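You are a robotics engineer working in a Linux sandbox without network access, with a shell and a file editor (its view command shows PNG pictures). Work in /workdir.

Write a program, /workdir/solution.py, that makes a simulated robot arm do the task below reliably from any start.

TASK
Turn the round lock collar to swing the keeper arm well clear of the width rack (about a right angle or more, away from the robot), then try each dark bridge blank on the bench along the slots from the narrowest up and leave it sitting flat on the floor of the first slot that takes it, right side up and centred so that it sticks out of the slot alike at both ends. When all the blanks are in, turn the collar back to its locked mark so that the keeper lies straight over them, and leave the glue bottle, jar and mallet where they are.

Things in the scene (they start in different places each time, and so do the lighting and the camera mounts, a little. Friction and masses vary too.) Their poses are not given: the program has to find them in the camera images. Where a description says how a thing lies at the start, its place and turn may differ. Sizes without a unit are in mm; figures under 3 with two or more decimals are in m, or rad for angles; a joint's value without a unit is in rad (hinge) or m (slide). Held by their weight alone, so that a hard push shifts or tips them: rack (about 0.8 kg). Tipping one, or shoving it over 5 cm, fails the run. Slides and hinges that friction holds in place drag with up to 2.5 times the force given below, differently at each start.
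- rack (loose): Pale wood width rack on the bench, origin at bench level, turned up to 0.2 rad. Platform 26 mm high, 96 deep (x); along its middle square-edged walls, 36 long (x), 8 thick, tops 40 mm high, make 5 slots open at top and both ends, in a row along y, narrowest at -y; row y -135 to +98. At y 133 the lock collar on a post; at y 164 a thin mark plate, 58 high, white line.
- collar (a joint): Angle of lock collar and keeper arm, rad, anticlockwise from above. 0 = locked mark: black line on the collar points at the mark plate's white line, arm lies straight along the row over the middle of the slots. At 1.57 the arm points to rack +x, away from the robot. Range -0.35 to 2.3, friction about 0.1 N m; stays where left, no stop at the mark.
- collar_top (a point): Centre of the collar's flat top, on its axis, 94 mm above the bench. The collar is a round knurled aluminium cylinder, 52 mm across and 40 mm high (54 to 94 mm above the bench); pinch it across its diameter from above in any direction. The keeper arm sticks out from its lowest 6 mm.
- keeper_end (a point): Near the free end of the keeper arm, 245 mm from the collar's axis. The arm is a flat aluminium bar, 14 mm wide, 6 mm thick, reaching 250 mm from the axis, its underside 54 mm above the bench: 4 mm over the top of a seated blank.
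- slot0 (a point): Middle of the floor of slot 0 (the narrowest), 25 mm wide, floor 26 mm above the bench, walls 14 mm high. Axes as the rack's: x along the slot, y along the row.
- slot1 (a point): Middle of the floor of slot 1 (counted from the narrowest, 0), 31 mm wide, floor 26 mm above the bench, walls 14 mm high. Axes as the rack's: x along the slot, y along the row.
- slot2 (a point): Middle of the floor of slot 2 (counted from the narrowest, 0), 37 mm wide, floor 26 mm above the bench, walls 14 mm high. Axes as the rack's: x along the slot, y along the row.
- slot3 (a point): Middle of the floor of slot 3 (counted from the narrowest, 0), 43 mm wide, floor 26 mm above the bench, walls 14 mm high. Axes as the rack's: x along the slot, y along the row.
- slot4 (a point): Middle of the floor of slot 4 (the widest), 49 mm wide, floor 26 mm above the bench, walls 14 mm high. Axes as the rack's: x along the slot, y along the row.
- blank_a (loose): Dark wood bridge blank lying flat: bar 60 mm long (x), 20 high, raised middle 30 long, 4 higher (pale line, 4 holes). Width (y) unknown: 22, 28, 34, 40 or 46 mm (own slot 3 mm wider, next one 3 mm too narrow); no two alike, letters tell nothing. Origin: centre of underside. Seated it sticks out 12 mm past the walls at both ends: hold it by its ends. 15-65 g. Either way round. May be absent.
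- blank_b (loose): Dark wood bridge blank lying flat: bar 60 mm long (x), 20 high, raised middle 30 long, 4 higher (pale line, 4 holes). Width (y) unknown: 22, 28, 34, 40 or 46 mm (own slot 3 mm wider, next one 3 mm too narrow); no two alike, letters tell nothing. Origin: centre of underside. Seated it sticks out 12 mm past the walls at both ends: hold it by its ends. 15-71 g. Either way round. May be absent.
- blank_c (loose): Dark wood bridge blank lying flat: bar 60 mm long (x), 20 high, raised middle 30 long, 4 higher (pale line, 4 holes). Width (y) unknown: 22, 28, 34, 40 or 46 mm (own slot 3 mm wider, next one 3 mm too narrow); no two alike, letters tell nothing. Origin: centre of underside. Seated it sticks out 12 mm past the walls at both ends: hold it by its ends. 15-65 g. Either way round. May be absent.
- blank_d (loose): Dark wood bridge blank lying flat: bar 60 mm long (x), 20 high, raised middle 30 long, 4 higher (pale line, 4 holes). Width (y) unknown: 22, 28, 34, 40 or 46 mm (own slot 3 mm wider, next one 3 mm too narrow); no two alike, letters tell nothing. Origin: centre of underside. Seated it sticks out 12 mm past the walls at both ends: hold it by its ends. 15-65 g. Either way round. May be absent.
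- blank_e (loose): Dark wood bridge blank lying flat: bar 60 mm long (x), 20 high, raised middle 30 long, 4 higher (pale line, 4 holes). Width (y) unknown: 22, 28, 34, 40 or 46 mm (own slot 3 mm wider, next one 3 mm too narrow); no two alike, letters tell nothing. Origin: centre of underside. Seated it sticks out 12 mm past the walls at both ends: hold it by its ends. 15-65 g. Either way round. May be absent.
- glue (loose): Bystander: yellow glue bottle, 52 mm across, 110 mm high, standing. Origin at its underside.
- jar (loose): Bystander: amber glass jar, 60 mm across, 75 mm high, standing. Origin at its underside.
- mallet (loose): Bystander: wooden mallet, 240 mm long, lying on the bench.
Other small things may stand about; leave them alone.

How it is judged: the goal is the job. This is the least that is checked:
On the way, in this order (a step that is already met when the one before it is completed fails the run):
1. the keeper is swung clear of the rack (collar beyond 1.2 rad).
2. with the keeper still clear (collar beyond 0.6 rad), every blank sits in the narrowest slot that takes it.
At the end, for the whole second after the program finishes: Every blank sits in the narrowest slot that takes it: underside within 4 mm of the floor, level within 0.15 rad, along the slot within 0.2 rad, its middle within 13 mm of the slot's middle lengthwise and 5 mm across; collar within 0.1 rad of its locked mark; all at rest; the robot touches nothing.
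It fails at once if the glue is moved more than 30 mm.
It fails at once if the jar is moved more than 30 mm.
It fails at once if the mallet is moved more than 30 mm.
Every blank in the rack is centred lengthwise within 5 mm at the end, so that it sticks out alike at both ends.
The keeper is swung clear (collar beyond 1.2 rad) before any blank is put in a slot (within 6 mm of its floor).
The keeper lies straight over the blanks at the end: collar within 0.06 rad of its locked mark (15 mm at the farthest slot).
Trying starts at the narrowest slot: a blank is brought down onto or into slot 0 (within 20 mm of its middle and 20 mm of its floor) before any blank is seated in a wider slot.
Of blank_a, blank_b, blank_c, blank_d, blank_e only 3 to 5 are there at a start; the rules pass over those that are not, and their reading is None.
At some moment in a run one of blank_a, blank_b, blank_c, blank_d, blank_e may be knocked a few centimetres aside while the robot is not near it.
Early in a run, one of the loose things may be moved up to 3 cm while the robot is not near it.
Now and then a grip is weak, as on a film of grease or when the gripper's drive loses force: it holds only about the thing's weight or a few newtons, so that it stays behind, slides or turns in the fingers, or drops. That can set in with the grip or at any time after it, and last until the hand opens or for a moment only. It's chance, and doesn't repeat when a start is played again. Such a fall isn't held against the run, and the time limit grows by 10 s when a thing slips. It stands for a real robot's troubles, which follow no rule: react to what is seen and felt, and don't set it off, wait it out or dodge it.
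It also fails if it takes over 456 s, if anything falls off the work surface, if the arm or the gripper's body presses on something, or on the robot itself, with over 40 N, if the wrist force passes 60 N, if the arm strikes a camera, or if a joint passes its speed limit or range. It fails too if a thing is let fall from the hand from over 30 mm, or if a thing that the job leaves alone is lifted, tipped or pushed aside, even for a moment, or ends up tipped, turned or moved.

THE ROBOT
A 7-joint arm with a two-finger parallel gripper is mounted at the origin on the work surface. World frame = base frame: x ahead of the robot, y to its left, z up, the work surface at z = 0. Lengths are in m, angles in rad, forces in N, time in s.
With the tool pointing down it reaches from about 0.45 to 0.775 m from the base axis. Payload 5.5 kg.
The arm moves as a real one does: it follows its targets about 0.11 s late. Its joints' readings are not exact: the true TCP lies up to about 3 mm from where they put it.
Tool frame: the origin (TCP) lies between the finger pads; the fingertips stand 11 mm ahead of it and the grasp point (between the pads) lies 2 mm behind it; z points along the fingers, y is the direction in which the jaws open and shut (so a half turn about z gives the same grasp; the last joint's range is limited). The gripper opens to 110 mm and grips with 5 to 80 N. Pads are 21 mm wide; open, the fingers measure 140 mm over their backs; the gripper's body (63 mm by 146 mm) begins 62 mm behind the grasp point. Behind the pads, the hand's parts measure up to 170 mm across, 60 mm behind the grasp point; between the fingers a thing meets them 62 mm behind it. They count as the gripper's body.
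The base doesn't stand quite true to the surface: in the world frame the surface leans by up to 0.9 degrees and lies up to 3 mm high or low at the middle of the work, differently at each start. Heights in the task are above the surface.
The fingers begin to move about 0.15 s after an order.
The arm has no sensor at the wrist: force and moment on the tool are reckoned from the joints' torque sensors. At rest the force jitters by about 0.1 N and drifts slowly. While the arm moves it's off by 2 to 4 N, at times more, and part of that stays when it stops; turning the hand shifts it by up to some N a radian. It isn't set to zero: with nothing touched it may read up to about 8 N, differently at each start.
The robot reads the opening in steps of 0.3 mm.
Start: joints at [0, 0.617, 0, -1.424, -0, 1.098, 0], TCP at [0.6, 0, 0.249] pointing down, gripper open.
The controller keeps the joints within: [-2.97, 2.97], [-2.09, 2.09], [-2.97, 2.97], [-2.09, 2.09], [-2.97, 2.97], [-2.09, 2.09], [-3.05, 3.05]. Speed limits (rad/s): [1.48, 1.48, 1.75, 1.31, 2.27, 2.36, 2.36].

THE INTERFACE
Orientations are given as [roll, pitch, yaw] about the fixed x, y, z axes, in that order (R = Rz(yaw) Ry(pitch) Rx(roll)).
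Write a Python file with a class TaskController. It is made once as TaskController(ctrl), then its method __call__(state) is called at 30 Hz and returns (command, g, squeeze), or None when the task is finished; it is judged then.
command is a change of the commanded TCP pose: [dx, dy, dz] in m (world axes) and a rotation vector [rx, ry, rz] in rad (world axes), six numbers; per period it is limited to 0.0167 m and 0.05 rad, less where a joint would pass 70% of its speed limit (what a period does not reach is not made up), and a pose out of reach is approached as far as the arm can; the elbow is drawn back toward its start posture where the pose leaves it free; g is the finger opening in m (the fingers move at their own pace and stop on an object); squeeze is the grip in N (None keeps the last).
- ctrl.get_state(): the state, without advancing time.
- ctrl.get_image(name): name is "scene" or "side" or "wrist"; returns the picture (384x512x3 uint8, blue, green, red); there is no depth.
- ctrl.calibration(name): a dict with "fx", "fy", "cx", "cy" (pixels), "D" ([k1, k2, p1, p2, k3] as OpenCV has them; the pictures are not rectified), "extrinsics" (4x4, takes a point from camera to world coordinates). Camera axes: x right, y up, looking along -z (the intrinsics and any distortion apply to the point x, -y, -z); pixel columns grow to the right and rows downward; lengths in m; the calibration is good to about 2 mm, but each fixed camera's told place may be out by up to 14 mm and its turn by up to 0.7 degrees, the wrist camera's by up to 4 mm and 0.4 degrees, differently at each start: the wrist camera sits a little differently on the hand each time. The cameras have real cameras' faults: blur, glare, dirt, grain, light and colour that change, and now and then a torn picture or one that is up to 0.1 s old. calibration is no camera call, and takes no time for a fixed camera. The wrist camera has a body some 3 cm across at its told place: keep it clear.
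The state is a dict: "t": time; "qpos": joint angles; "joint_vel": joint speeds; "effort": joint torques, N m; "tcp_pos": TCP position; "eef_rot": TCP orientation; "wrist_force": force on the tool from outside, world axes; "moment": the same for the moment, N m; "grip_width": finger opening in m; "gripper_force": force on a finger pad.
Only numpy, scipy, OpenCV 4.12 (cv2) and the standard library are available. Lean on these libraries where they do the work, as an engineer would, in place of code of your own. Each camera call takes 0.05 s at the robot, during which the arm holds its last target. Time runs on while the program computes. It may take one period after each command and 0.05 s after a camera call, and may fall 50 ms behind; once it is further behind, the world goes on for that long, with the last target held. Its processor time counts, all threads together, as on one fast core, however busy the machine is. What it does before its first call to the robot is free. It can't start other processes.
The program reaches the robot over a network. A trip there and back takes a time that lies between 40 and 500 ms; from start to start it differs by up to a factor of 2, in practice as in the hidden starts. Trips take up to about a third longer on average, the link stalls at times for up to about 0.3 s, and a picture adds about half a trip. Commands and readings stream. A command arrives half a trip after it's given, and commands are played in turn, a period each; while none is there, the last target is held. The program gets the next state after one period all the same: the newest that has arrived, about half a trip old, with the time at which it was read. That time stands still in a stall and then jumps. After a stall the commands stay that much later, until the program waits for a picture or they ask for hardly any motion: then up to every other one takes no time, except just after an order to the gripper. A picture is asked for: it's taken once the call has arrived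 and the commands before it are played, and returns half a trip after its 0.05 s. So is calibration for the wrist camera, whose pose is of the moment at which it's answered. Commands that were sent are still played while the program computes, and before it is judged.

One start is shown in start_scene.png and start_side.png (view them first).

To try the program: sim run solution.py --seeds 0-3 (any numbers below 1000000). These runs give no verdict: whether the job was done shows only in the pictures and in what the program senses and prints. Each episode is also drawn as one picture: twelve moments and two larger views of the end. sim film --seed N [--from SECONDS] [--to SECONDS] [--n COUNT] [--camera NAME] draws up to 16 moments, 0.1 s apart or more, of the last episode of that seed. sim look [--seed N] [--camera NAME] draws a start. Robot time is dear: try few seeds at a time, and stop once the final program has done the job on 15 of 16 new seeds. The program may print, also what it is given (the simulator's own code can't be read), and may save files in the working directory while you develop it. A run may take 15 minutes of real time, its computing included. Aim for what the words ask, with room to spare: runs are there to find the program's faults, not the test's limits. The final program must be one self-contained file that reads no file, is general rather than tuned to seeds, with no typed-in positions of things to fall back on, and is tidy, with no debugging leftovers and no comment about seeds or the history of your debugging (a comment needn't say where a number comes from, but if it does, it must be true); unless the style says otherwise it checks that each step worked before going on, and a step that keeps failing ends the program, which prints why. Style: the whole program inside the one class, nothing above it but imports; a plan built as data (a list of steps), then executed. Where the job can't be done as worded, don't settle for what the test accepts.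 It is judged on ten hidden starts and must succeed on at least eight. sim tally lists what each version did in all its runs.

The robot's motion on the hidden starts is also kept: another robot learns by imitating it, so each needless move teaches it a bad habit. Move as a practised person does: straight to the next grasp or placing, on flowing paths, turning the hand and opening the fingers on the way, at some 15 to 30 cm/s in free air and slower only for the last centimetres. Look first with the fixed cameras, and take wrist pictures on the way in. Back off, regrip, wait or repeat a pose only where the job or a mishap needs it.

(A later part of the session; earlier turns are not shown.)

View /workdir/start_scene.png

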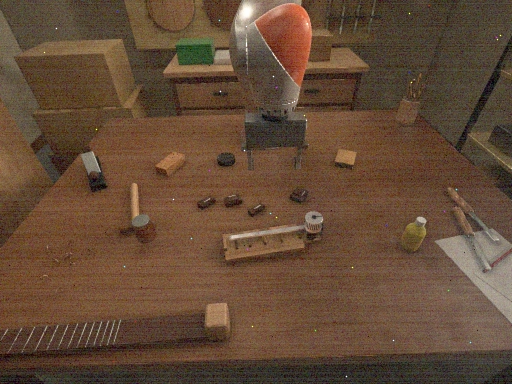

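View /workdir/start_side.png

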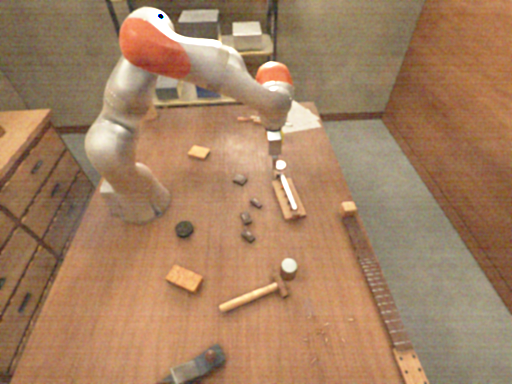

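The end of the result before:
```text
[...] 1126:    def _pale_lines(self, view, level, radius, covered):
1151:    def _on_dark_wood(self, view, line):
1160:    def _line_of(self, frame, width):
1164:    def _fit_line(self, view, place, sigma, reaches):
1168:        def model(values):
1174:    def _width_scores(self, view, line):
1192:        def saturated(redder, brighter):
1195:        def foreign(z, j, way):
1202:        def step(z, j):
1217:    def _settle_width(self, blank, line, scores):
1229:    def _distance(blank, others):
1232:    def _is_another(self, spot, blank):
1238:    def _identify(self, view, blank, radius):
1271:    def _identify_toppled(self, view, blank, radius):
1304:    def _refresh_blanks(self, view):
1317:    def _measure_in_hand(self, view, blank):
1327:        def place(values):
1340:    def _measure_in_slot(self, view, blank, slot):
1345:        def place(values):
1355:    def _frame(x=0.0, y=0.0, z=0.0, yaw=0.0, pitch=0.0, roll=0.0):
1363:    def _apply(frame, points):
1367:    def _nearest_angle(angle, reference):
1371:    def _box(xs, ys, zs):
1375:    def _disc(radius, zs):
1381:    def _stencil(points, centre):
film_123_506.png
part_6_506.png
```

```bash
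cd /workdir && sed -n 1,505p solution.py
```

```bash
cd /workdir && sed -n 505,736p solution.py; sed -n 860,1010p solution.py; sed -n 1300,1355p solution.py
```

View /workdir/pics/film_123_506.png

```text
import itertools
from types import SimpleNamespace

import cv2
import numpy as np
from scipy import ndimage
from scipy.spatial.transform import Rotation


class TaskController:
    """Opens the keeper, gauges each blank along the free slots by touch, and locks the keeper.

    Things are located by fitting their outlines to picture edges. The hand frame has its origin
    at the TCP, z up along the fingers, y along the jaws and x towards the wrist camera. A pose is
    [x, y, z, yaw, pitch, roll]. Lengths are in m, except in the arguments of _box and _disc (mm).
    """

    class Setback(Exception):
        """A step did not work; the message says why."""

    class Blank:
        """What is known of a blank that is still to be seated."""

        def __init__(self, frame, width, doubtful):
            self.frame, self.width = frame, width   # the pale line lies on the frame's +y side
            self.lift = 0.0                         # height of its underside above the bench
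            self.upright = True
            self.doubtful = doubtful                # perhaps only a shadow
            self.misses = 0                         # wrist pictures that failed to confirm it
            self.scores = None                      # per width and side, from wrist pictures
            self.eye = None                         # where the camera was for the last of them
            self.snags = np.zeros(5)                # per width: failures to enter that width's slot
            self.refused = set()                    # slots that did not take it
            self.rank = 0                           # lower ranks are dealt with first
            self.lost = False                       # its place is only a guess
            self.in_hand = None                     # its frame in the hand's, while it is held
            self.span = None                        # its size between the pads
            self.last_held = None                   # the pose at which it was last felt
            self.weak = 0                           # periods for which the grip has been weak

    PERIOD = 1 / 30
    ATTEMPTS = 8

    SLOT_Y = (-0.1145, -0.0785, -0.0365, 0.0115, 0.0655)
    WALL_Y_MM = (-135, -102, -63, -18, 33, 90)
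    WIDTHS = (0.022, 0.028, 0.034, 0.040, 0.046)    # WIDTHS[i] belongs in slot i
    SLOT_PLAY = 0.003
    FLOOR, WALL_TOP = 0.026, 0.040
    COLLAR_Y, COLLAR_TOP = 0.133, 0.094
    KEEPER_OPEN = 1.68
    BLANK_LENGTH = 0.060
    LINE_INSET, LINE_HEIGHT = 0.0073, 0.0243        # the pale line on a blank

    GRASP_HEIGHT = 0.018                            # TCP above a held blank's underside
    TRAVEL_HEIGHT = 0.076
    BLANK_GAP, COLLAR_GAP, FULL_GAP = 0.073, 0.074, 0.11
    BLANK_SQUEEZE, COLLAR_SQUEEZE = 14.0, 11.0
    TOUCH_FORCE, BUMP_FORCE = 5.5, 35.0
    FAST, MEDIUM, SLOW = 0.28, 0.14, 0.035
    PATIENCE = 1.8                                  # s; longer than the slowest round trip
    TURN_RATE, ELBOW_RATE = 1.25, 0.8
    INNER_REACH = 0.42                              # nearer the base the elbow meets its limit

    # Colour direction (blue, green, red) in which the inside of an outline differs from outside.
    ANY, PALE, WHITE, BLACK = (0, 0, 0), (0, 1, 0), (1, 0, 0), (-1, -1, -1)

    def __init__(self, ctrl):
        self.ctrl = ctrl
        self.state = ctrl.get_state()
        self.pose = self._measured_pose()           # as commanded
        self.gap, self.squeeze = self.state["grip_width"], self.BLANK_SQUEEZE
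        self.rest_force = np.array(self.state["wrist_force"])
        self.cameras = {}
        self.rack = None                            # pose, then the collar's angle
        self.blanks = []                            # those that are still to be seated
        self.seated = {}                            # slot -> the blank's frame in the rack's
        self.dismissed = []                         # dark patches that proved to be no blanks
        self.bottle = self.jar = None               # where they stand
        self.clutter = None                         # points on low things such as the mallet
        self.bystanders = None                      # points on the tops of all of those
        self.attempt = 0                            # of the current step; retries look from elsewhere
        self.program = self._run()

    def __call__(self, state):
        self.state = state
        return next(self.program, None)

    # ------------------------------------------------------------------ plan

    def _run(self):
        if not (yield from self._execute([("survey the bench", self._survey, ())])):
            return
        plan = [("swing the keeper clear", self._turn_collar, (self.KEEPER_OPEN,))]
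        plan += [(f"seat blank {i + 1}", self._seat_next_blank, ()) for i in range(len(self.blanks))]
        plan += [("look for overlooked blanks", self._recheck_bench, ()),
                 ("seat any blank left over", self._seat_leftovers, ()),
                 ("lock the keeper", self._turn_collar, (0.0,)),
                 ("withdraw", self._withdraw, ())]
        if (yield from self._execute(plan)):
            print(f"done: slots {sorted(self.seated)} filled, collar at {self.rack[6]:.3f} rad")

    def _execute(self, plan):
        for name, step, args in plan:
            for self.attempt in range(self.ATTEMPTS):
                try:
                    yield from step(*args)
                    break
                except self.Setback as why:
                    print(f"{self.state['t']:.1f} s, {name}: {why}")
            else:
                print(f"giving up: '{name}' failed {self.ATTEMPTS} times")
                return False
        return True

    # ------------------------------------------------------------------ steps

    def _survey(self):
        """Finds rack, bystanders and blanks, and trues up the cameras."""
        if self.attempt:
            yield from self._move((self.pose - [0.015, 0, 0, 0, 0, 0], self.MEDIUM))
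        yield from self._catch_up()
        for name in ("scene", "side", "wrist"):
            self._read_calibration(name)
        fixed = self._fixed_pictures()
        wrist = self._picture("wrist")
        self._true_up_wrist_camera(wrist)
        self._find_rack(wrist)
        for view in fixed:
            found = self._search_rack(view, self.rack[:2], (0.035, 0.035), [self.rack[3]])
            view.camera[:2, 3] += self.rack[:2] - found[:2]
        self._find_bystanders(fixed)
        self.blanks = self._find_blanks(fixed, wrist)
        self._refresh_blanks(wrist)
        if not self.blanks:
            raise self.Setback("no blank is in sight")

    def _turn_collar(self, angle):
        """Pinches the collar from above and turns it until the picture shows it at the angle."""
        yield from self._reach_collar(wary=not self.seated and self.attempt < 3)
        try:
            yield from self._grip(0.052, self.COLLAR_SQUEEZE)
            for _ in range(3):
                yield from self._follow(self._turning_path(angle - self.rack[6]))
                self.rack[6] = angle
                view = yield from self._look()
                self._track_keeper(view)
                if angle:
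                    self._refresh_blanks(view)
                else:
                    self._track_rack(view)
                error = abs(self.rack[6] - angle)
                if error < (0.13 if angle else 0.02):
                    return
                if error > 0.3 or not self._holding(0.052):
                    break
            raise self.Setback(f"the collar slipped in the fingers, at {self.rack[6]:.2f} rad")
        finally:
            self.gap = self.COLLAR_GAP

    def _reach_collar(self, wary):
        """Brings the fingers round the collar.

        Early on, the rack may be moved even after the picture on the way down. A wary approach
        therefore keeps the fingers wide open and looks again before they close.
        """
        def grasp():
            return self._over_collar(self.COLLAR_TOP - 0.009, self.pose[3])

        view = yield from self._look_at_collar(self.FULL_GAP if wary else self.COLLAR_GAP)
        self._track_rack(view, least=0.42)
        self._track_keeper(view)
        self._refresh_blanks(view)
        yield from self._move((grasp(), self.MEDIUM))
        if wary:
            view = yield from self._look()
            self._track_rack(view, least=0.42)
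            self._track_keeper(view)
            if np.linalg.norm(grasp() - self.pose) > 0.002:
                yield from self._move((grasp(), self.MEDIUM))

    def _look_at_collar(self, gap=COLLAR_GAP):
        """A picture on the way down to the collar, with the keeper lying across it."""
        self.gap, height = gap, 0.135 + 0.015 * self.attempt
        yield from self._travel(self._over_collar(height, self.rack[3] + self.rack[6]))
        return (yield from self._look())

    def _seat_next_blank(self, doubtful_too=False):
        """Takes the blank that looks narrowest, as it needs the fewest tries, and gauges it."""
        waiting = [blank for blank in self.blanks if doubtful_too or not blank.doubtful]
        if not waiting or not self._free_slots():
            return
        blank = min(waiting, key=lambda b: (b.rank, b.doubtful, b.width))
        try:
            for _ in range(6):
                if not (yield from self._inspect(blank)):
                    return
                grasp = self._grasp_pose(blank)
                has_room = self._clearance([grasp], self.BLANK_GAP, blank)[0] > 0.002
                if has_room and blank.upright and not blank.lift:
                    yield from self._pick(blank, grasp, self.BLANK_LENGTH)
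                    yield from self._gauge(blank)
                    return
                yield from self._rearrange(blank)
            raise self.Setback("the blank cannot be laid ready for a grasp by its ends")
        except self.Setback:
            yield from self._let_go(blank)
            raise

    def _recheck_bench(self):
        """Shadows move with the arm, so a dark spot counts only if it is still there from the collar."""
        self.blanks = [blank for blank in self.blanks if not blank.doubtful]
        suspects = self._find_blanks(self._fixed_pictures()) if self._free_slots() else []
        if suspects:
            view = yield from self._look_at_collar()
            for blank in self._find_blanks(self._fixed_pictures(), view):
                if self._distance(blank, suspects) < 0.02 < self._distance(blank, self.blanks):
                    blank.doubtful, blank.misses = True, 1
                    self.blanks.append(blank)
            self._refresh_blanks(view)

    def _seat_leftovers(self):
        while self.blanks and self._free_slots():
            yield from self._seat_next_blank(doubtful_too=True)
        if len(self.seated) < 3:
            raise self.Setback("fewer than three blanks have been found")

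    def _withdraw(self):
        yield from self._await_open()
        yield from self._move((self._over_collar(0.16, self.pose[3]), self.FAST))
        yield from self._arrive()

    # ------------------------------------------------------------------ handling blanks

    def _free_slots(self):
        return [slot for slot in range(len(self.SLOT_Y)) if slot not in self.seated]

    def _inspect(self, blank):
        """Measures the blank on the way in. False if it proves to be no blank."""
        self.gap = self.BLANK_GAP
        for _ in range(3):
            radius = 0.13 if blank.lost else 0.065
            may_have_toppled = blank.lost or not blank.upright
            for attempt in range(2):                # the second past any glare or dirt on the lens
                yield from self._travel(self._viewpoint(blank, 0.04 + 0.03 * attempt))
                view = yield from self._look()
                if self._identify(view, blank, radius):
                    break
                if attempt and may_have_toppled and self._identify_toppled(view, blank, radius):
                    break
            else:
                return (yield from self._search_again(blank))
            blank.lost = False
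            self._refresh_blanks(view)
            for other in self.blanks:               # a neighbour may have been knocked into the way
                if other is not blank and not other.doubtful and self._distance(other, [blank]) < 0.14:
                    self._identify(view, other, 0.06)
            nearly_overhead = np.hypot(*(view.camera - blank.frame)[:2, 3]) < 0.062
            if nearly_overhead or np.hypot(*(self._viewpoint(blank) - self.pose)[:2]) < 0.02:
                break
        return True

    def _search_again(self, blank):
        """Looks with the fixed cameras for a blank that is not at its place. False if there never was one."""
        blank.misses += 1
        if blank.doubtful or blank.misses % 2 == 0:
            self.dismissed.append(blank.frame[:2, 3])
        if not blank.doubtful:
            yield from self._move((np.r_[self.pose[:2], 0.18, self.pose[3:]], self.FAST))
            view = yield from self._look()
            others = [other for other in self.blanks if other is not blank]
            found = [new for new in self._find_blanks(self._fixed_pictures(), view)
                     if self._distance(new, others) > 0.025]
            if found:
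                blank.frame = min(found, key=lambda new: self._distance(new, [blank])).frame
                blank.lift, blank.lost = 0.0, True
            if found or blank.scores is not None:
                raise self.Setback("the blank is not where it was seen")
        self.blanks.remove(blank)
        return False

    def _pick(self, blank, grasp, span, spare=BLANK_GAP - BLANK_LENGTH):
        self.gap = span + spare
        turning = np.abs(grasp[3:] - self.pose[3:]).max() > 0.3
        rise = max(0.035, turning * (self.pose[2] - grasp[2]))
        above = np.r_[self._apply(self._frame(*grasp), np.array([0, 0, rise])), grasp[3:]]
        if grasp[4]:                                # tilting works the joints hard
            yield from self._travel(above)
            yield from self._catch_up()
            yield from self._move((above, self.MEDIUM), (grasp, self.MEDIUM / 2))
        elif turning:
            yield from self._travel(above, (grasp, self.MEDIUM))
        else:
            yield from self._move((above, self.FAST), (grasp, self.MEDIUM))
        yield from self._grip(span, self.BLANK_SQUEEZE)
        to_hand = np.linalg.inv(self._frame(*self._measured_pose()))
        blank.in_hand, blank.eye = to_hand @ blank.frame, self._apply(to_hand, blank.eye)
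        blank.span, blank.last_held, blank.weak = span, grasp, 0

    def _gauge(self, blank):
        """Tries the held blank on the free slots, narrowest first, and leaves it where it goes in."""
        slots = [slot for slot in self._free_slots() if slot not in blank.refused] or self._free_slots()
        yield from self._travel(self._over_slot(blank, slots[0], self.TRAVEL_HEIGHT - self.GRASP_HEIGHT),
                                held=blank, leeway=7)
        yield from self._sight_slot(blank)
        for slot in slots:
            should_fit = blank.width <= self.WIDTHS[slot]
            for shift in (0.0, -0.0018, 0.0018) if should_fit else (self._sidestep(blank, slot),):
                if (yield from self._try_slot(blank, slot, shift, should_fit)):
                    yield from self._seat(blank, slot, shift)
                    return
            if should_fit:
                blank.snags[slot] += 1
                raise self.Setback(f"the blank looks narrow enough but catches on slot {slot}")
            blank.refused.add(slot)
        raise self.Setback("no free slot takes the blank")

    def _sidestep(self, blank, slot):
        """Shift that keeps a much too wide blank off a seated neighbour while it spans the slot."""
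        overhang = (blank.width - self.WIDTHS[slot] - self.SLOT_PLAY) / 2
        return max(0.0, overhang - 0.005) * ((slot - 1 in self.seated) - (slot + 1 in self.seated))

    def _sight_slot(self, blank):
        """Measures the held blank and the rack in one picture, so that their errors cancel."""
        for _ in range(2):
            view = yield from self._look()
            self._feel(blank)
            if self._measure_in_hand(view, blank):
                self._track_rack(view, blank)
                return
        raise self.Setback("the blank has shifted in the fingers")

    def _try_slot(self, blank, slot, shift, should_fit):
        """Lowers the blank just into the slot's mouth. False if it comes to rest on the walls.

        The depth is bounded because the force is known only a round trip late; the light grip
        lets the blank slide the rest.
        """
        def at(height):
            return self._over_slot(blank, slot, height, shift)

        legs = [(at(self.WALL_TOP + 0.005), self.MEDIUM)]
        if self.pose[2] < legs[0][0][2]:            # it rests on the last slot tried
            y = self._apply(np.linalg.inv(self._frame(*self.rack[:6])), self.pose[:3])[1]
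            in_the_way = any(y < self.SLOT_Y[other] < self.SLOT_Y[slot] for other in self.seated)
            clear = at(self.WALL_TOP + (0.02 if in_the_way else 0.009))
            legs = [(np.r_[self.pose[:2], clear[2:]], self.MEDIUM), (clear, self.MEDIUM)]
        for depth in [0.0045] if should_fit else [0.0015, 0.0035, 0.006]:
            yield from self._move(*legs, (at(self.WALL_TOP - depth), self.SLOW), blend=0.14, held=blank)
            legs = []
            yield from self._arrive()
            self._feel(blank)
            if self._pressing():
                blank.in_hand[2, 3] += depth
                return False
        if not should_fit:
            raise self.Setback(f"the blank looks too wide for slot {slot} but is not felt to rest on it")
        return True

    def _seat(self, blank, slot, shift):
        yield from self._move((self._over_slot(blank, slot, self.FLOOR, shift), self.SLOW))
        yield from self._wait(2)
        self.gap = self.BLANK_GAP
        blank.last_held = self.pose
        for attempt in range(3):
            if attempt:
                yield from self._move((self.pose + [0, 0, 0.018, 0, 0, 0], self.MEDIUM))
            view = yield from self._look()
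            frame = self._measure_in_slot(view, blank, slot)
            if frame is not None:
                self.seated[slot] = frame
                self.blanks.remove(blank)
                return
        blank.snags[slot] += 0.7
        raise self.Setback(f"the blank does not sit properly in slot {slot}")

    def _let_go(self, blank):
        """After a mishap: lays the blank on the bench if it is still held, and opens the hand."""
        blank.rank -= blank.in_hand is not None
        if blank.in_hand is not None and self.gap < blank.span:
            yield from self._arrive()
            try:
                self._feel(blank, np.inf)
                yield from self._lay_down(blank, self._free_spot(blank))
            except self.Setback:
                yield from self._arrive()
        if blank.in_hand is not None:
            self._release(blank, blank.last_held)
            blank.lost = True
        self.gap = max(self.gap, self.BLANK_GAP)

    def _lay_down(self, blank, pose):
        yield from self._travel(pose + [0, 0, 0.015, 0, 0, 0], (pose, self.SLOW), held=blank, leeway=np.inf)
        yield from self._wait(2)
        self._release(blank, pose)
        yield from self._await_open()

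    def _release(self, blank, pose):
        """Opens the hand and notes the blank as lying under the pose."""
        frame = self._frame(*pose) @ blank.in_hand
        spot, yaw = frame[:2, 3], np.arctan2(frame[1, 0], frame[0, 0])
        blank.lift, blank.in_hand = self._likely_lift(spot), None
        blank.frame = self._frame(*spot, self._bench_height(spot) + blank.lift, yaw)
        self.gap = blank.span + 0.02

    def _rearrange(self, blank):
        """Moves a cramped or badly lying blank to a free spot, or rolls a toppled one there."""
        spare = self.BLANK_GAP - self.BLANK_LENGTH + (0 if blank.upright and not blank.lift else 0.01)
        start, end = self._roll_poses(self._grasp_pose(blank))
        sideways = abs(start[3] - np.arctan2(start[1], start[0]) - np.pi / 2) < 0.5
        can_roll = sideways and not blank.lift and self._clearance([start, end], 0.09, blank).min() > 0.007
        if can_roll and not blank.upright:
            yield from self._pick(blank, start, self.BLANK_LENGTH, spare)
            raised = np.array([0, 0, 0.045, 0, 0, 0])
            yield from self._move((start + raised, self.MEDIUM), (end + raised, self.MEDIUM), held=blank)
            yield from self._catch_up()
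            yield from self._move((end, self.SLOW), held=blank)
            self._release(blank, end)
            blank.lost = True
            yield from self._await_open()
            yield from self._move((end + raised, self.MEDIUM))
            return
        rises = (-0.006, 0, 0.006, 0.012) if blank.lift else (0, 0.006)
        options = [(self._grasp_pose(blank, across) + [0, 0, rise + 0.006 * abs(pitch), 0, pitch, 0],
                    blank.width if across else self.BLANK_LENGTH)
                   for rise in rises for pitch in (0, 0.35, -0.35) for across in (False, True)
                   if blank.upright or not across]
        grasp, span = max(options, key=lambda o: min(0.006, self._clearance([o[0]], o[1] + spare, blank)[0]))
        if self._clearance([grasp], span + spare, blank)[0] < 0.002:
            blank.rank += 1                         # the others go first and may make room
            raise self.Setback("there is no room to grasp the blank")
        yield from self._pick(blank, grasp, span, spare)
        yield from self._lay_down(blank, self._free_spot(blank))

    def _free_spot(self, blank):
        """The nearest pose that sets the held blank on the bench with room all round.

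        A toppled blank is pointed at the robot and given room for the hand to roll it.
        """
        offsets = np.array(list(itertools.product(np.arange(-0.4, 0.41, 0.025), repeat=2)))
        spots = self.pose[:2] + offsets[np.argsort(np.hypot(*offsets.T))]
        spots = spots[(abs(np.hypot(*spots.T) - 0.55) < 0.105) & (abs(spots[:, 1]) < 0.36)]
        poses = np.array([[*spot, self._bench_height(spot), *self.pose[3:]] for spot in spots])
        others = self._obstacles(blank)
        room = np.where(others[:, 2] > 0.07, 0.11, 0.062)
        spare = [(np.hypot(*(others[:, :2] - spot).T) - room).min() for spot in spots]
        if not blank.upright:
            poses[:, 3] = np.arctan2(spots[:, 1], spots[:, 0]) + np.pi / 2
            for rolled in self._roll_poses(poses * [1, 1, 1, 1, 0, 0] + [0, 0, self.GRASP_HEIGHT, 0, 0, 0]):
                spare = np.minimum(spare, self._clearance(rolled, 0.09, blank) - 0.014)
        pose = poses[np.minimum(spare, 0).argmax()]
        pose[2] += max(0.015, 0.001 - (self._frame(0, 0, 0, *pose[3:]) @ blank.in_hand)[2, 3])
        return pose

    # ------------------------------------------------------------------ target poses

    def _grasp_pose(self, blank, across=False):
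        """Hand pose on the blank, of the two equivalent yaws the one that needs less turning."""
        spot = blank.frame[:2, 3]
        yaw = np.arctan2(blank.frame[1, 0], blank.frame[0, 0]) + (0 if across else np.pi / 2)
        azimuth = np.arctan2(spot[1], spot[0])
        onward = (self.rack[3] if blank.upright else azimuth) + np.pi / 2
        yaws = [one for one in yaw + np.pi * np.arange(-2, 3) if abs(one - azimuth) < 2.85]
        yaw = min(yaws, key=lambda one: abs(one - self.pose[3]) + 1.1 * abs(one - onward))
        return np.r_[spot, blank.frame[2, 3] + self.GRASP_HEIGHT, yaw, 0, 0]

    @staticmethod
    def _roll_poses(grasp):
        """Where the hand begins and ends a quarter roll about the line between its pads."""
        return [grasp + [0, 0, 0.003, 0, pitch, 0] for pitch in (np.pi / 4, -np.pi / 4)]

    def _viewpoint(self, blank, back=0.04):
        """A pose on the way to the grasp from which the camera looks nearly straight down on it."""
        pose = self._grasp_pose(blank)
        pose[:2] -= back * np.array([np.cos(pose[3]), np.sin(pose[3])])
        pose[:2] *= max(1, (self.INNER_REACH + 0.003) / np.hypot(*pose[:2]))
        pose[2] = blank.frame[2, 3] + self.TRAVEL_HEIGHT + 0.03 * blank.lost
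        while self._clearance([pose], self.BLANK_GAP)[0] < 0.012:
            pose[2] += 0.01
        return pose

    def _over_collar(self, height, yaw):
        point = self._apply(self._frame(*self.rack[:6]), np.array([0, self.COLLAR_Y, height]))
        return np.r_[point, yaw, 0, 0]

    def _turning_path(self, angle):
        """Hand poses that turn the collar by the angle about its own axis.

        An axis that is a little off would lever up the rack's far end, and the rack would then turn
        along. So the hand also leans slightly the way that presses that end down.
        """
        rack = self._frame(*self.rack[:6])
        path = self._path([(self.pose + [0, 0, 0, angle, 0, 0], self.MEDIUM)], 0)
        turns = path[:, 3:4] - self.pose[3]
        lean = Rotation.from_rotvec(rack[:3, 0] * 0.008 * abs(turns))
        hand = lean * Rotation.from_rotvec(rack[:3, 2] * turns) * Rotation.from_euler("ZYX", self.pose[3:])
        euler = hand.as_euler("ZYX")
        return np.c_[path[:, :3], self._nearest_angle(euler[:, 0], path[:, 3]), euler[:, 1:]]

    def _over_slot(self, blank, slot, height, shift=0.0):
        """Hand pose that puts the held blank's underside at a height over the slot's middle."""
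        yaw = self.rack[3] + np.pi / 2
        point = self._apply(self._frame(*self.rack[:6]), np.array([0, self.SLOT_Y[slot] + shift, height]))
        offset = blank.in_hand[:3, 3] * [1, 0, 1]
        return np.r_[point - self._apply(self._frame(yaw=yaw), offset), yaw, 0, 0]
```

```text

    def _likely_lift(self, spot):
        """A blank that lies over the rack is somewhere between its floor and its wall tops."""
        x, y, _ = self._apply(np.linalg.inv(self._frame(*self.rack[:6])), np.r_[spot, 0])
        return (self.FLOOR + self.WALL_TOP) / 2 if abs(x) < 0.055 and -0.142 < y < 0.105 else 0.0

    def _bench_height(self, point):
        normal = self._frame(*self.rack[:6])[:3, 2]
        return self.rack[2] - normal[:2] @ (point[:2] - self.rack[:2]) / normal[2]

    # ------------------------------------------------------------------ motion

    def _command(self, pose):
        turn = Rotation.from_euler("ZYX", pose[3:]) * Rotation.from_euler("ZYX", self.pose[3:]).inv()
        change = np.r_[pose[:3] - self.pose[:3], turn.as_rotvec()]
        self.pose = pose.copy()
        return change, self.gap, self.squeeze

    def _wait(self, periods):
        for _ in range(periods):
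            yield self._command(self.pose)

    def _path(self, legs, blend):
        """One pose per period. Each leg starts while the last is slowing, which rounds the corners."""
        start, end, previous, motions = 0.0, 0.0, self.pose, []
        for pose, speed in legs:
            change = pose - previous
            line = previous + np.linspace(0, 1, 9)[:, None] * change
            # The elbow angle follows from the distance between shoulder and wrist.
            reach = np.linalg.norm(line[:, :3] + [0, 0, 0.273 - 0.36], axis=1)
            elbow = 2 * np.arccos(np.minimum(reach / 0.82, 1))
            wrist = line[:, 3] - np.arctan2(line[:, 1], line[:, 0])
            cruise = max(np.linalg.norm(change[:3]) / speed,
                         np.linalg.norm(change[3:] * [1, 3, 3]) / self.TURN_RATE,
                         8 * np.abs(np.diff(wrist)).max() / (1.2 * self.TURN_RATE),
                         8 * np.abs(np.diff(elbow)).max() / self.ELBOW_RATE)
            ramp = np.clip(np.sqrt(np.linalg.norm(change * [1, 1, 1, 0.2, 0.2, 0.2])), 0.12, 0.36)
            cruise = max(cruise, ramp)
            start = max(start, end - blend)
            end = max(end, start + cruise + ramp)
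            motions.append((change, start, cruise, ramp))
            previous = pose

        def ramped(t, ramp):
            u = np.clip(t, 0, ramp)
            return (u - ramp / np.pi * np.sin(np.pi * u / ramp)) / 2 + np.maximum(t - ramp, 0)

        t = np.arange(1, int(end / self.PERIOD) + 2)[:, None] * self.PERIOD
        path = self.pose + sum(change * (ramped(t - start, ramp) - ramped(t - start - cruise, ramp)) / cruise
                               for change, start, cruise, ramp in motions)
        radii = np.hypot(*path[:, :2].T)
        path[:, :2] *= np.maximum(1, min(self.INNER_REACH, radii[0], radii[-1]) / radii)[:, None]
        return path

    def _move(self, *legs, blend=0.3, held=None):
        yield from self._follow(self._path(legs, blend), held)

    def _follow(self, path, held=None, leeway=0):
        """Follows the path, watching for collisions and for the loss of a held blank."""
        for pose in path:
            yield self._command(pose)
            if np.linalg.norm(self.state["wrist_force"] - self.rest_force) > self.BUMP_FORCE:
                for pose in self._path([(self._measured_pose() + [0, 0, 0.02, 0, 0, 0], self.FAST)], 0):
                    yield self._command(pose)
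                yield from self._arrive()
                raise self.Setback("the hand ran into something")
            if held is not None:
                self._feel(held, leeway)

    def _travel(self, goal, *last_legs, held=None, leeway=0):
        """Goes to the goal by the lowest, straightest and roundest route that has room."""
        if held is None:
            yield from self._await_open()
        detour = self._apply(self._frame(*self.rack[:6]), np.array([-0.115, self.COLLAR_Y - 0.03, 0]))
        gap = held.span if held else self.gap
        tall = self.bystanders[self.bystanders[:, 2] > 0.05]
        berth = min(0.035, *self._clearance([self.pose, goal], gap, held, tall)) - 0.004
        level = np.array([1, 1, 0, 0.05, 0.05, 0.05])     # weighs all but height in a change of pose
        near = held is not None and np.abs((goal - self.pose) * level).max() < 0.012
        routes = [(0, None), (0.015, None), (0, detour), (0.035, None), (0.06, None), (0.09, None)]
        for (rise, via), blend in itertools.product(routes, (0.36, 0.24, 0.12)):
            height = self._bench_height(goal) + self.TRAVEL_HEIGHT + rise
            corners = [np.r_[self.pose[:2], height, self.pose[3:]]] if height > self.pose[2] + 0.004 else []
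            if via is not None:
                corners.append(np.r_[via[:2], height, (self.pose[3:] + goal[3:]) / 2])
            if height > goal[2] + 0.004:
                corners.append(np.r_[goal[:2], height, goal[3:]])
            legs = [(pose, self.FAST) for pose in ([] if near and not rise else corners) + [goal]]
            path = self._path(legs, blend)[::2]
            astray = [np.abs((path - end) * level).max(axis=1) > 0.002 for end in (self.pose, goal)]
            path = path[astray[0] & astray[1]]
            if not len(path) or (self._clearance(path, gap, held).min() > 0.007
                                 and self._clearance(path, gap, held, tall).min() > berth):
                break
        yield from self._follow(self._path([*legs, *last_legs], blend), held, leeway)

    def _arrive(self):
        """Waits until the readings show the arm at its target, or held just short of it."""
        since = self.state["t"]
        while self.state["t"] < since + self.PATIENCE:
            tolerance = 0.0012 if self._pressing() else 0.0004
            if np.linalg.norm(self.state["tcp_pos"] - self.pose[:3]) < tolerance:
                break
            yield from self._wait(1)
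        yield from self._wait(1)

    def _catch_up(self):
        """Takes over the arm's real pose, as a command that a joint cannot follow is cut short."""
        yield from self._arrive()
        self.pose = self._measured_pose()

    def _grip(self, span, squeeze):
        """Closes on something of that size. A grip that stays weak is opened and made again."""
        for _ in range(3):
            opened, self.gap, self.squeeze = self.gap, span - 0.015, squeeze
            since, firm, weak = self.state["t"], 0, 0
            while weak < 10 and self.state["t"] < since + self.PATIENCE:
                yield from self._wait(1)
                firm = firm + 1 if self._holding(span) else 0
                weak += self._touching(span) and not firm
                if firm == 2:
                    return
            self.gap = opened
            if not weak:
                raise self.Setback("the fingers did not close on what was expected")
            yield from self._await_open()
        raise self.Setback("the grip stays weak")

    def _await_open(self):
        since = self.state["t"]
        while self.state["grip_width"] < self.gap - 0.004 and self.state["t"] < since + self.PATIENCE:
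            yield from self._wait(1)

    def _feel(self, blank, leeway=0):
        """Checks the hold on the blank. The grip may have been weak for leeway periods."""
        if not self._touching(blank.span):
            raise self.Setback("the blank has slipped out of the fingers")
        blank.last_held = self._measured_pose()
        blank.weak = 0 if self._holding(blank.span) else blank.weak + 1
        if blank.weak > leeway:
            raise self.Setback("the grip has gone weak")

    def _pressing(self):
        return self.state["wrist_force"][2] - self.rest_force[2] > self.TOUCH_FORCE

    def _touching(self, span):
        return abs(self.state["grip_width"] - span) < 0.004

    def _holding(self, span):
        return self._touching(span) and self.state["gripper_force"] > 0.45 * self.squeeze

    def _measured_pose(self):
        roll, pitch, yaw = self.state["eef_rot"]
        hand = Rotation.from_euler("ZYX", [yaw, pitch, roll]) * Rotation.from_euler("y", np.pi)
        pose = np.r_[self.state["tcp_pos"], hand.as_euler("ZYX")]
        pose[3] = self._nearest_angle(pose[3], self.state["qpos"][0] - self.state["qpos"][6])
        return pose

    # ------------------------------------------------------------------ room around the hand

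    def _obstacles(self, ignored=None):
        """Points on the tops of everything that stands on the bench."""
        def slab(x, y, z):
            return self._box(np.linspace(*x, 2 + int((x[1] - x[0]) / 8)),
                             np.linspace(*y, 2 + int((y[1] - y[0]) / 8)), [z])

        rack = self._frame(*self.rack[:6])
        collar = rack @ self._frame(y=self.COLLAR_Y, yaw=self.rack[6])
        on_rack = [slab((-48, 48), (-135, 98), 26), slab((-18, 18), (-135, 98), 40),
                   slab((-30, 30), (98, 166), 26)]
        on_rack += [self._apply(frame, slab((-30, 30), (-12, 12), 24)) for frame in self.seated.values()]
        points = [self.bystanders, self._apply(rack, np.vstack(on_rack)),
                  self._apply(collar, np.vstack([self._disc(26, [94]), slab((-7, 7), (-250, 0), 60)]))]
        for blank in self.blanks:
            if blank is not ignored and blank.in_hand is None and not blank.doubtful:
                half = blank.width * 500
                points.append(self._apply(blank.frame, slab((-30, 30), (-half, half), 24)))
        return np.vstack(points)

    def _clearance(self, poses, gap, blank=None, points=None):
        """For each pose, the least distance from an obstacle other than the blank to hand or load."""
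        finger = gap / 2 + 0.0075
        # Boxes open at the top, as (middle in y, half size in x, half size in y, bottom).
        boxes = [(finger, 0.011, 0.0075, -0.011), (-finger, 0.011, 0.0075, -0.011),
                 (0, 0.032, 0.075, 0.062), (0, 0.085, 0.075, 0.11)]
        if blank is not None and blank.in_hand is not None:
            boxes.append((0, 0.03, 0.03, -self.GRASP_HEIGHT))
        poses = np.array(poses)
        turns = Rotation.from_euler("ZYX", poses[:, 3:]).as_matrix()
        points = self._obstacles(blank) if points is None else points
        x, y, z = np.moveaxis((points - poses[:, None, :3]) @ turns, 2, 0)
        squares = [np.maximum(abs(x) - half_x, 0) ** 2 + np.maximum(abs(y - centre) - half_y, 0) ** 2
                   + np.maximum(bottom - z, 0) ** 2 for centre, half_x, half_y, bottom in boxes]
        return np.sqrt(np.min(squares, axis=(0, 2)))

    # ------------------------------------------------------------------ pictures

    def _read_calibration(self, name):
        told = self.ctrl.calibration(name)
        place = told["extrinsics"] @ np.diag([1.0, -1, -1, 1])
        if name == "wrist":
            place = np.linalg.inv(self._frame(*self.pose)) @ place
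        matrix = np.array([[told["fx"], 0, told["cx"]], [0, told["fy"], told["cy"]], [0, 0, 1]])
        self.cameras[name] = SimpleNamespace(place=place, matrix=matrix, distortion=np.array(told["D"]))

    def _picture(self, name):
        """An undistorted picture in roughly linear light, with the camera's and the hand's place."""
        camera = self.cameras[name]
        image = cv2.undistort(self.ctrl.get_image(name), camera.matrix, camera.distortion)
        image = cv2.GaussianBlur(cv2.pow(image.astype(np.float32) / 255, 1.8), (0, 0), 1.0)
        self.state = self.ctrl.get_state()
        hand = self._frame(*self._measured_pose())
        return SimpleNamespace(image=image, matrix=camera.matrix, hand=hand, gap=self.state["grip_width"],
                               on_wrist=name == "wrist",
                               camera=hand @ camera.place if name == "wrist" else camera.place)

    def _fixed_pictures(self):
        return [self._picture("scene"), self._picture("side")]

    def _look(self):
        """A wrist picture once the arm has settled."""
        yield from self._wait(6)
        view = self._picture("wrist")
        measured = self._measured_pose()
        free = self.state["gripper_force"] < 1 or self._touching(self.BLANK_LENGTH)
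        astray = np.abs((measured - self.pose) * [1, 1, 1, 0.2, 0.2, 0.2]).max()
        if np.abs(self.state["joint_vel"]).max() < 0.03 and astray > (0.0003 if free else 0.002):
            self.pose = measured                    # part of a command was cut short
        if free:
            self.rest_force = np.array(self.state["wrist_force"])
        return view

    def _fit(self, view, model, prior, sigma, reaches=(4, 2, 1.5)):
        """Draws model(parameters) onto the picture's edges, searching a shrinking reach in pixels.

        Gives the parameters, and for each outline sample its support (0 to 1) and part number.
        """
        prior, sigma = np.array(prior, float), np.array(sigma, float)
        values = prior.copy()
        for reach in reaches:
            parts = model(values)
            samples = self._outline_samples(parts, view.image.shape[:2])
            if not len(samples):
                return SimpleNamespace(values=values, support=np.zeros(1), part=np.full(1, -1), score=0.0)
            a, b = samples[:, :2].T.astype(int)
            share, normals = samples[:, 2:3], samples[:, 3:5]

            def spots(parts):
                corners = np.vstack([part[0] for part in parts])
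                return corners[a] * (1 - share) + corners[b] * share

            here = spots(parts)
            jacobian = np.stack([100 * ((spots(model(values + step)) - here) * normals).sum(axis=1)
                                 for step in np.diag(sigma / 100)], axis=1)
            offsets, strengths = self._edges_along(view.image, here, normals, samples[:, 5:8], reach)
            change = np.zeros(len(values))          # in units of sigma
            for spread in reach * np.array([1, 1, 0.8, 0.65, 0.5, 0.5]):
                votes = strengths * np.exp(-0.5 * ((offsets - (jacobian @ change)[:, None]) / spread) ** 2)
                total = votes.sum(axis=1)
                target = (votes * offsets).sum(axis=1) / (total + 1e-9)
                support = total / (total + 0.15)
                weighted = jacobian.T * support / max(1, reach / 2) ** 2
                change = np.linalg.solve(weighted @ jacobian + np.eye(len(values)),
                                         weighted @ target - (values - prior) / sigma)
            values = values + change * sigma
        return SimpleNamespace(values=values, support=support, part=samples[:, 8], score=support.mean())

    # ------------------------------------------------------------------ seeing the rack

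    def _true_up_wrist_camera(self, view):
        """Corrects the camera's place on the hand from the hand's own outline in the picture."""
        told, solids = self.cameras["wrist"].place, self._hand_solids(view.gap)

        def place(values):
            return self._frame(*told[:3, 3] + values[:3], *values[3:]) @ self._frame(*-told[:3, 3]) @ told

        def model(values):
            camera = place(values)
            return [(self._pixels(view, solid, camera), self.ANY, True) for solid in solids]

        fit = self._fit(view, model, np.zeros(6), [0.002] * 3 + [0.003] * 3, (10, 6, 3, 1.5))
        if fit.score < 0.5:
            raise self.Setback("the fingers are not clear in the wrist picture")
        self.cameras["wrist"].place = place(fit.values)
        view.camera = view.hand @ place(fit.values)

    def _search_rack(self, view, centre, span, yaws, covered=()):
        """Rough x, y and yaw of the rack: a pale platform with a grey disc above its end."""
        cell = 0.002
        xs = centre[0] + np.arange(-span[0] - 55 * cell, span[0] + 55 * cell, cell)
        ys = centre[1] + np.arange(-span[1] - 95 * cell, span[1] + 95 * cell, cell)
        visible = self._visible(view, [*covered, *self._hand_parts(view)])
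        layers = []
        for height, weights, shape in (
                (self.FLOOR, (0, 1, 0), self._box((-48, 48), (-135, 98), [0])),
                (self.COLLAR_TOP, (1, 0, -1), self._disc(26, [0]) + [0, self.COLLAR_Y, 0])):
            seen = self._plan_view(view, height, xs, ys, image=visible)
            shade = np.log(self._plan_view(view, height, xs, ys) + 0.005) @ np.float32(weights)
            around = cv2.GaussianBlur(shade * seen, (0, 0), 6) / (cv2.GaussianBlur(seen, (0, 0), 6) + 1e-3)
            layers.append((np.clip(shade - around, -0.2, 0.2) * seen, shape))
        best = (-np.inf,)
        for yaw in yaws:
            match = 0
            for layer, shape in layers:
                template = self._stencil(self._apply(self._frame(yaw=yaw), shape) / cell, (55, 95))
                template -= cv2.GaussianBlur(template, (0, 0), 6)
                match = match + cv2.matchTemplate(layer, template / np.abs(template).sum(), cv2.TM_CCORR)
            _, value, _, (j, i) = cv2.minMaxLoc(match)
            best = max(best, (value, xs[i + 55], ys[j + 95], yaw))
        return np.array(best[1:])

    def _fit_rack(self, view, prior, sigma, reaches, covered=()):
        """Fits the rack. Walls and seated blanks, which show well only in some lights, are scored apart."""
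        front = [*self._hand_parts(view), *covered]
        fit = self._fit(view, lambda values: front + self._rack_parts(view, values[:7], values[7:]),
                        [*prior, 0, 0, 0, 0.2], [*sigma, 1.0, 0.7, 0.5, 0.3], reaches)
        fit.values = fit.values[:7]
        number = fit.part - len(front)
        walls = np.isin(number - 6, range(2 * (len(self.seated) + len(self.WALL_Y_MM))))
        fit.plain_score, fit.wall_score, fit.collar_score = [
            fit.support[some].sum() / max(some.sum(), 1) for some in (~walls, walls, np.isin(number, (0, 2)))]
        return fit

    def _row(self, rack):
        """The change of the rack's pose per metre of sliding along its row of slots."""
        return np.r_[self._frame(*rack[:6])[:3, 1], 0, 0, 0, 0]

    def _find_rack(self, view):
        middle = view.hand[:2, 3] + [0.04, 0]       # of what the camera sees
        x, y, yaw = self._search_rack(view, middle, (0.15, 0.2), np.arange(-0.27, 0.28, 0.03))
        sigma = [0.004, 0.004, 0.002, 0.03, 0.005, 0.005, 0.05]

        def best(starts, reaches):
            fits = [self._fit_rack(view, start * [1, 1, 0, 1, 0, 0, 1], sigma, reaches) for start in starts]
            return max(fits, key=lambda fit: fit.plain_score)

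        angles = np.arange(-0.32, 0.5, 0.08)
        fit = best(np.array([[x, y, 0, yaw, 0, 0, angle] for angle in angles]), (5, 2.5))
        if fit.plain_score < 0.68:                  # glare can mislead the search along the row
            fit = best(fit.values + np.linspace(-0.06, 0.06, 9)[:, None] * self._row(fit.values), (6, 4, 2.5))
        fit = best([fit.values], (3, 2, 1.5))
        if fit.plain_score < 0.55:
            raise self.Setback("the rack is not in sight")
        self.rack = fit.values

    def _track_rack(self, view, held=None, least=0.0):
        """Updates the rack's pose from a close picture, searching for it anew if it has moved.

        least is the support required from the edges that place the rack along its row.
        """
        covered = []
        if held is not None:
            covered = [(corners, None, True) for corners, *_ in
                       self._blank_parts(view, view.hand @ held.in_hand, held.width + 0.003)]
        give = 0.0004 if held is None else 0.0012   # the collar end tells little of height and tilt
        sigma = [0.003, 0.002, give / (1 + len(self.seated)), 0.015, give, give, 0.02]

        def refit(start):
            return self._fit_rack(view, start, [0.004, 0.004, *sigma[2:]], (8, 4, 2.5, 1.5), covered)

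        def ends(fit):
            return fit.collar_score if held is None else fit.wall_score

        fit = self._fit_rack(view, self.rack, sigma, (5, 2.5, 1.5), covered)
        if fit.plain_score < 0.62:
            start = self.rack.copy()
            yaws = self.rack[3] + np.arange(-0.24, 0.25, 0.03)
            start[[0, 1, 3]] = self._search_rack(view, self.rack[:2], (0.045, 0.045), yaws, covered)
            other = refit(start)
            if other.plain_score > fit.plain_score + 0.08:
                fit = other
        row = self._row(fit.values)
        slid = (fit.values - self.rack) @ row
        convincing = 0.5 if held is None else 0.3 if self.seated else 0.62
        if ends(fit) < convincing or abs(slid) > 0.004:
            other = max((refit(fit.values + (shift - slid) * row) for shift in np.linspace(-0.03, 0.03, 9)),
                        key=lambda one: ends(one) + one.plain_score)
            if ends(other) > ends(fit) + 0.06 or abs(slid) > 0.034:
                fit = other
        if fit.plain_score < 0.4 or ends(fit) < least:
            raise self.Setback("the rack is not clear in the picture")
        self.rack = fit.values

        spot += (blank.eye[:2] - spot) * blank.lift / (blank.eye[2] - 0.02)
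        blank.frame = self._frame(*spot, self._bench_height(spot) + blank.lift, yaw)
        return True

    def _refresh_blanks(self, view):
        """Measures blanks that only the fixed cameras have seen, and weeds out mere shadows."""
        bottle = (self._pixels(view, self._disc(26, [0, 100]) + [*self.bottle, 0]), None, True)
        visible = self._visible(view, [*self._hand_parts(view), *self._rack_parts(view, self.rack), bottle])
        axis = np.linspace(-0.025, 0.025, 9)
        for blank in [blank for blank in self.blanks if blank.scores is None and blank.upright]:
            in_view = self._plan_view(view, self.LINE_HEIGHT, axis, axis, blank.frame, visible).mean()
            if in_view > 0.75 and not self._identify(view, blank, 0.02) and blank.doubtful and in_view > 0.9:
                blank.misses += 1
                if blank.misses == 2:
                    self.blanks.remove(blank)
                    self.dismissed.append(blank.frame[:2, 3])

    def _measure_in_hand(self, view, blank):
        """Refines the held blank's place and width. False if it has shifted since the grasp.

        The line must lie close to the ray along which it was seen before the grasp; this second,
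        slanting sight tells where.
        """
        line = self._line_of(blank.in_hand, blank.width)
        ray = blank.eye - self._apply(line, np.array([0, 0, self.LINE_HEIGHT]))
        yaw = -np.sign(line[0, 1]) * np.pi / 2

        def place(values):
            rise, along, across, turn = values
            x = line[0, 3] + rise * ray[0] / ray[2] + across
            return self._frame(x, along, line[2, 3] + rise, yaw + turn)

        values, support = self._fit_line(view, lambda v: view.hand @ place(v),
                                         [0.002, 0.0005, 0.0006, 0.005], (5, 2.5, 1.5))
        if support < 0.55 or abs(values[0]) > 0.0045:
            return False
        scores = blank.scores + 0.5 * self._width_scores(view, view.hand @ place(values))
        blank.in_hand = self._settle_width(blank, place(values), scores)
        return True

    def _measure_in_slot(self, view, blank, slot):
        """The blank's frame in the rack's if it sits centred on the slot's floor, else None."""
        rack = self._frame(*self.rack[:6])
        flip = np.pi * ((np.linalg.inv(rack) @ view.hand @ blank.in_hand)[0, 0] < 0)

        def place(values):
            return self._frame(values[0], self.SLOT_Y[slot] + values[1], self.FLOOR, values[2] + flip)

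        values, support = self._fit_line(view, lambda v: rack @ self._line_of(place(v), self.WIDTHS[slot]),
                                         [0.002, 0.0015, 0.03], (5, 2.5, 1.5))
        return place(values) if support > 0.55 and (abs(values) < [0.003, 0.0032, 0.1]).all() else None

    # ------------------------------------------------------------------ geometry

    @staticmethod
    def _frame(x=0.0, y=0.0, z=0.0, yaw=0.0, pitch=0.0, roll=0.0):
```

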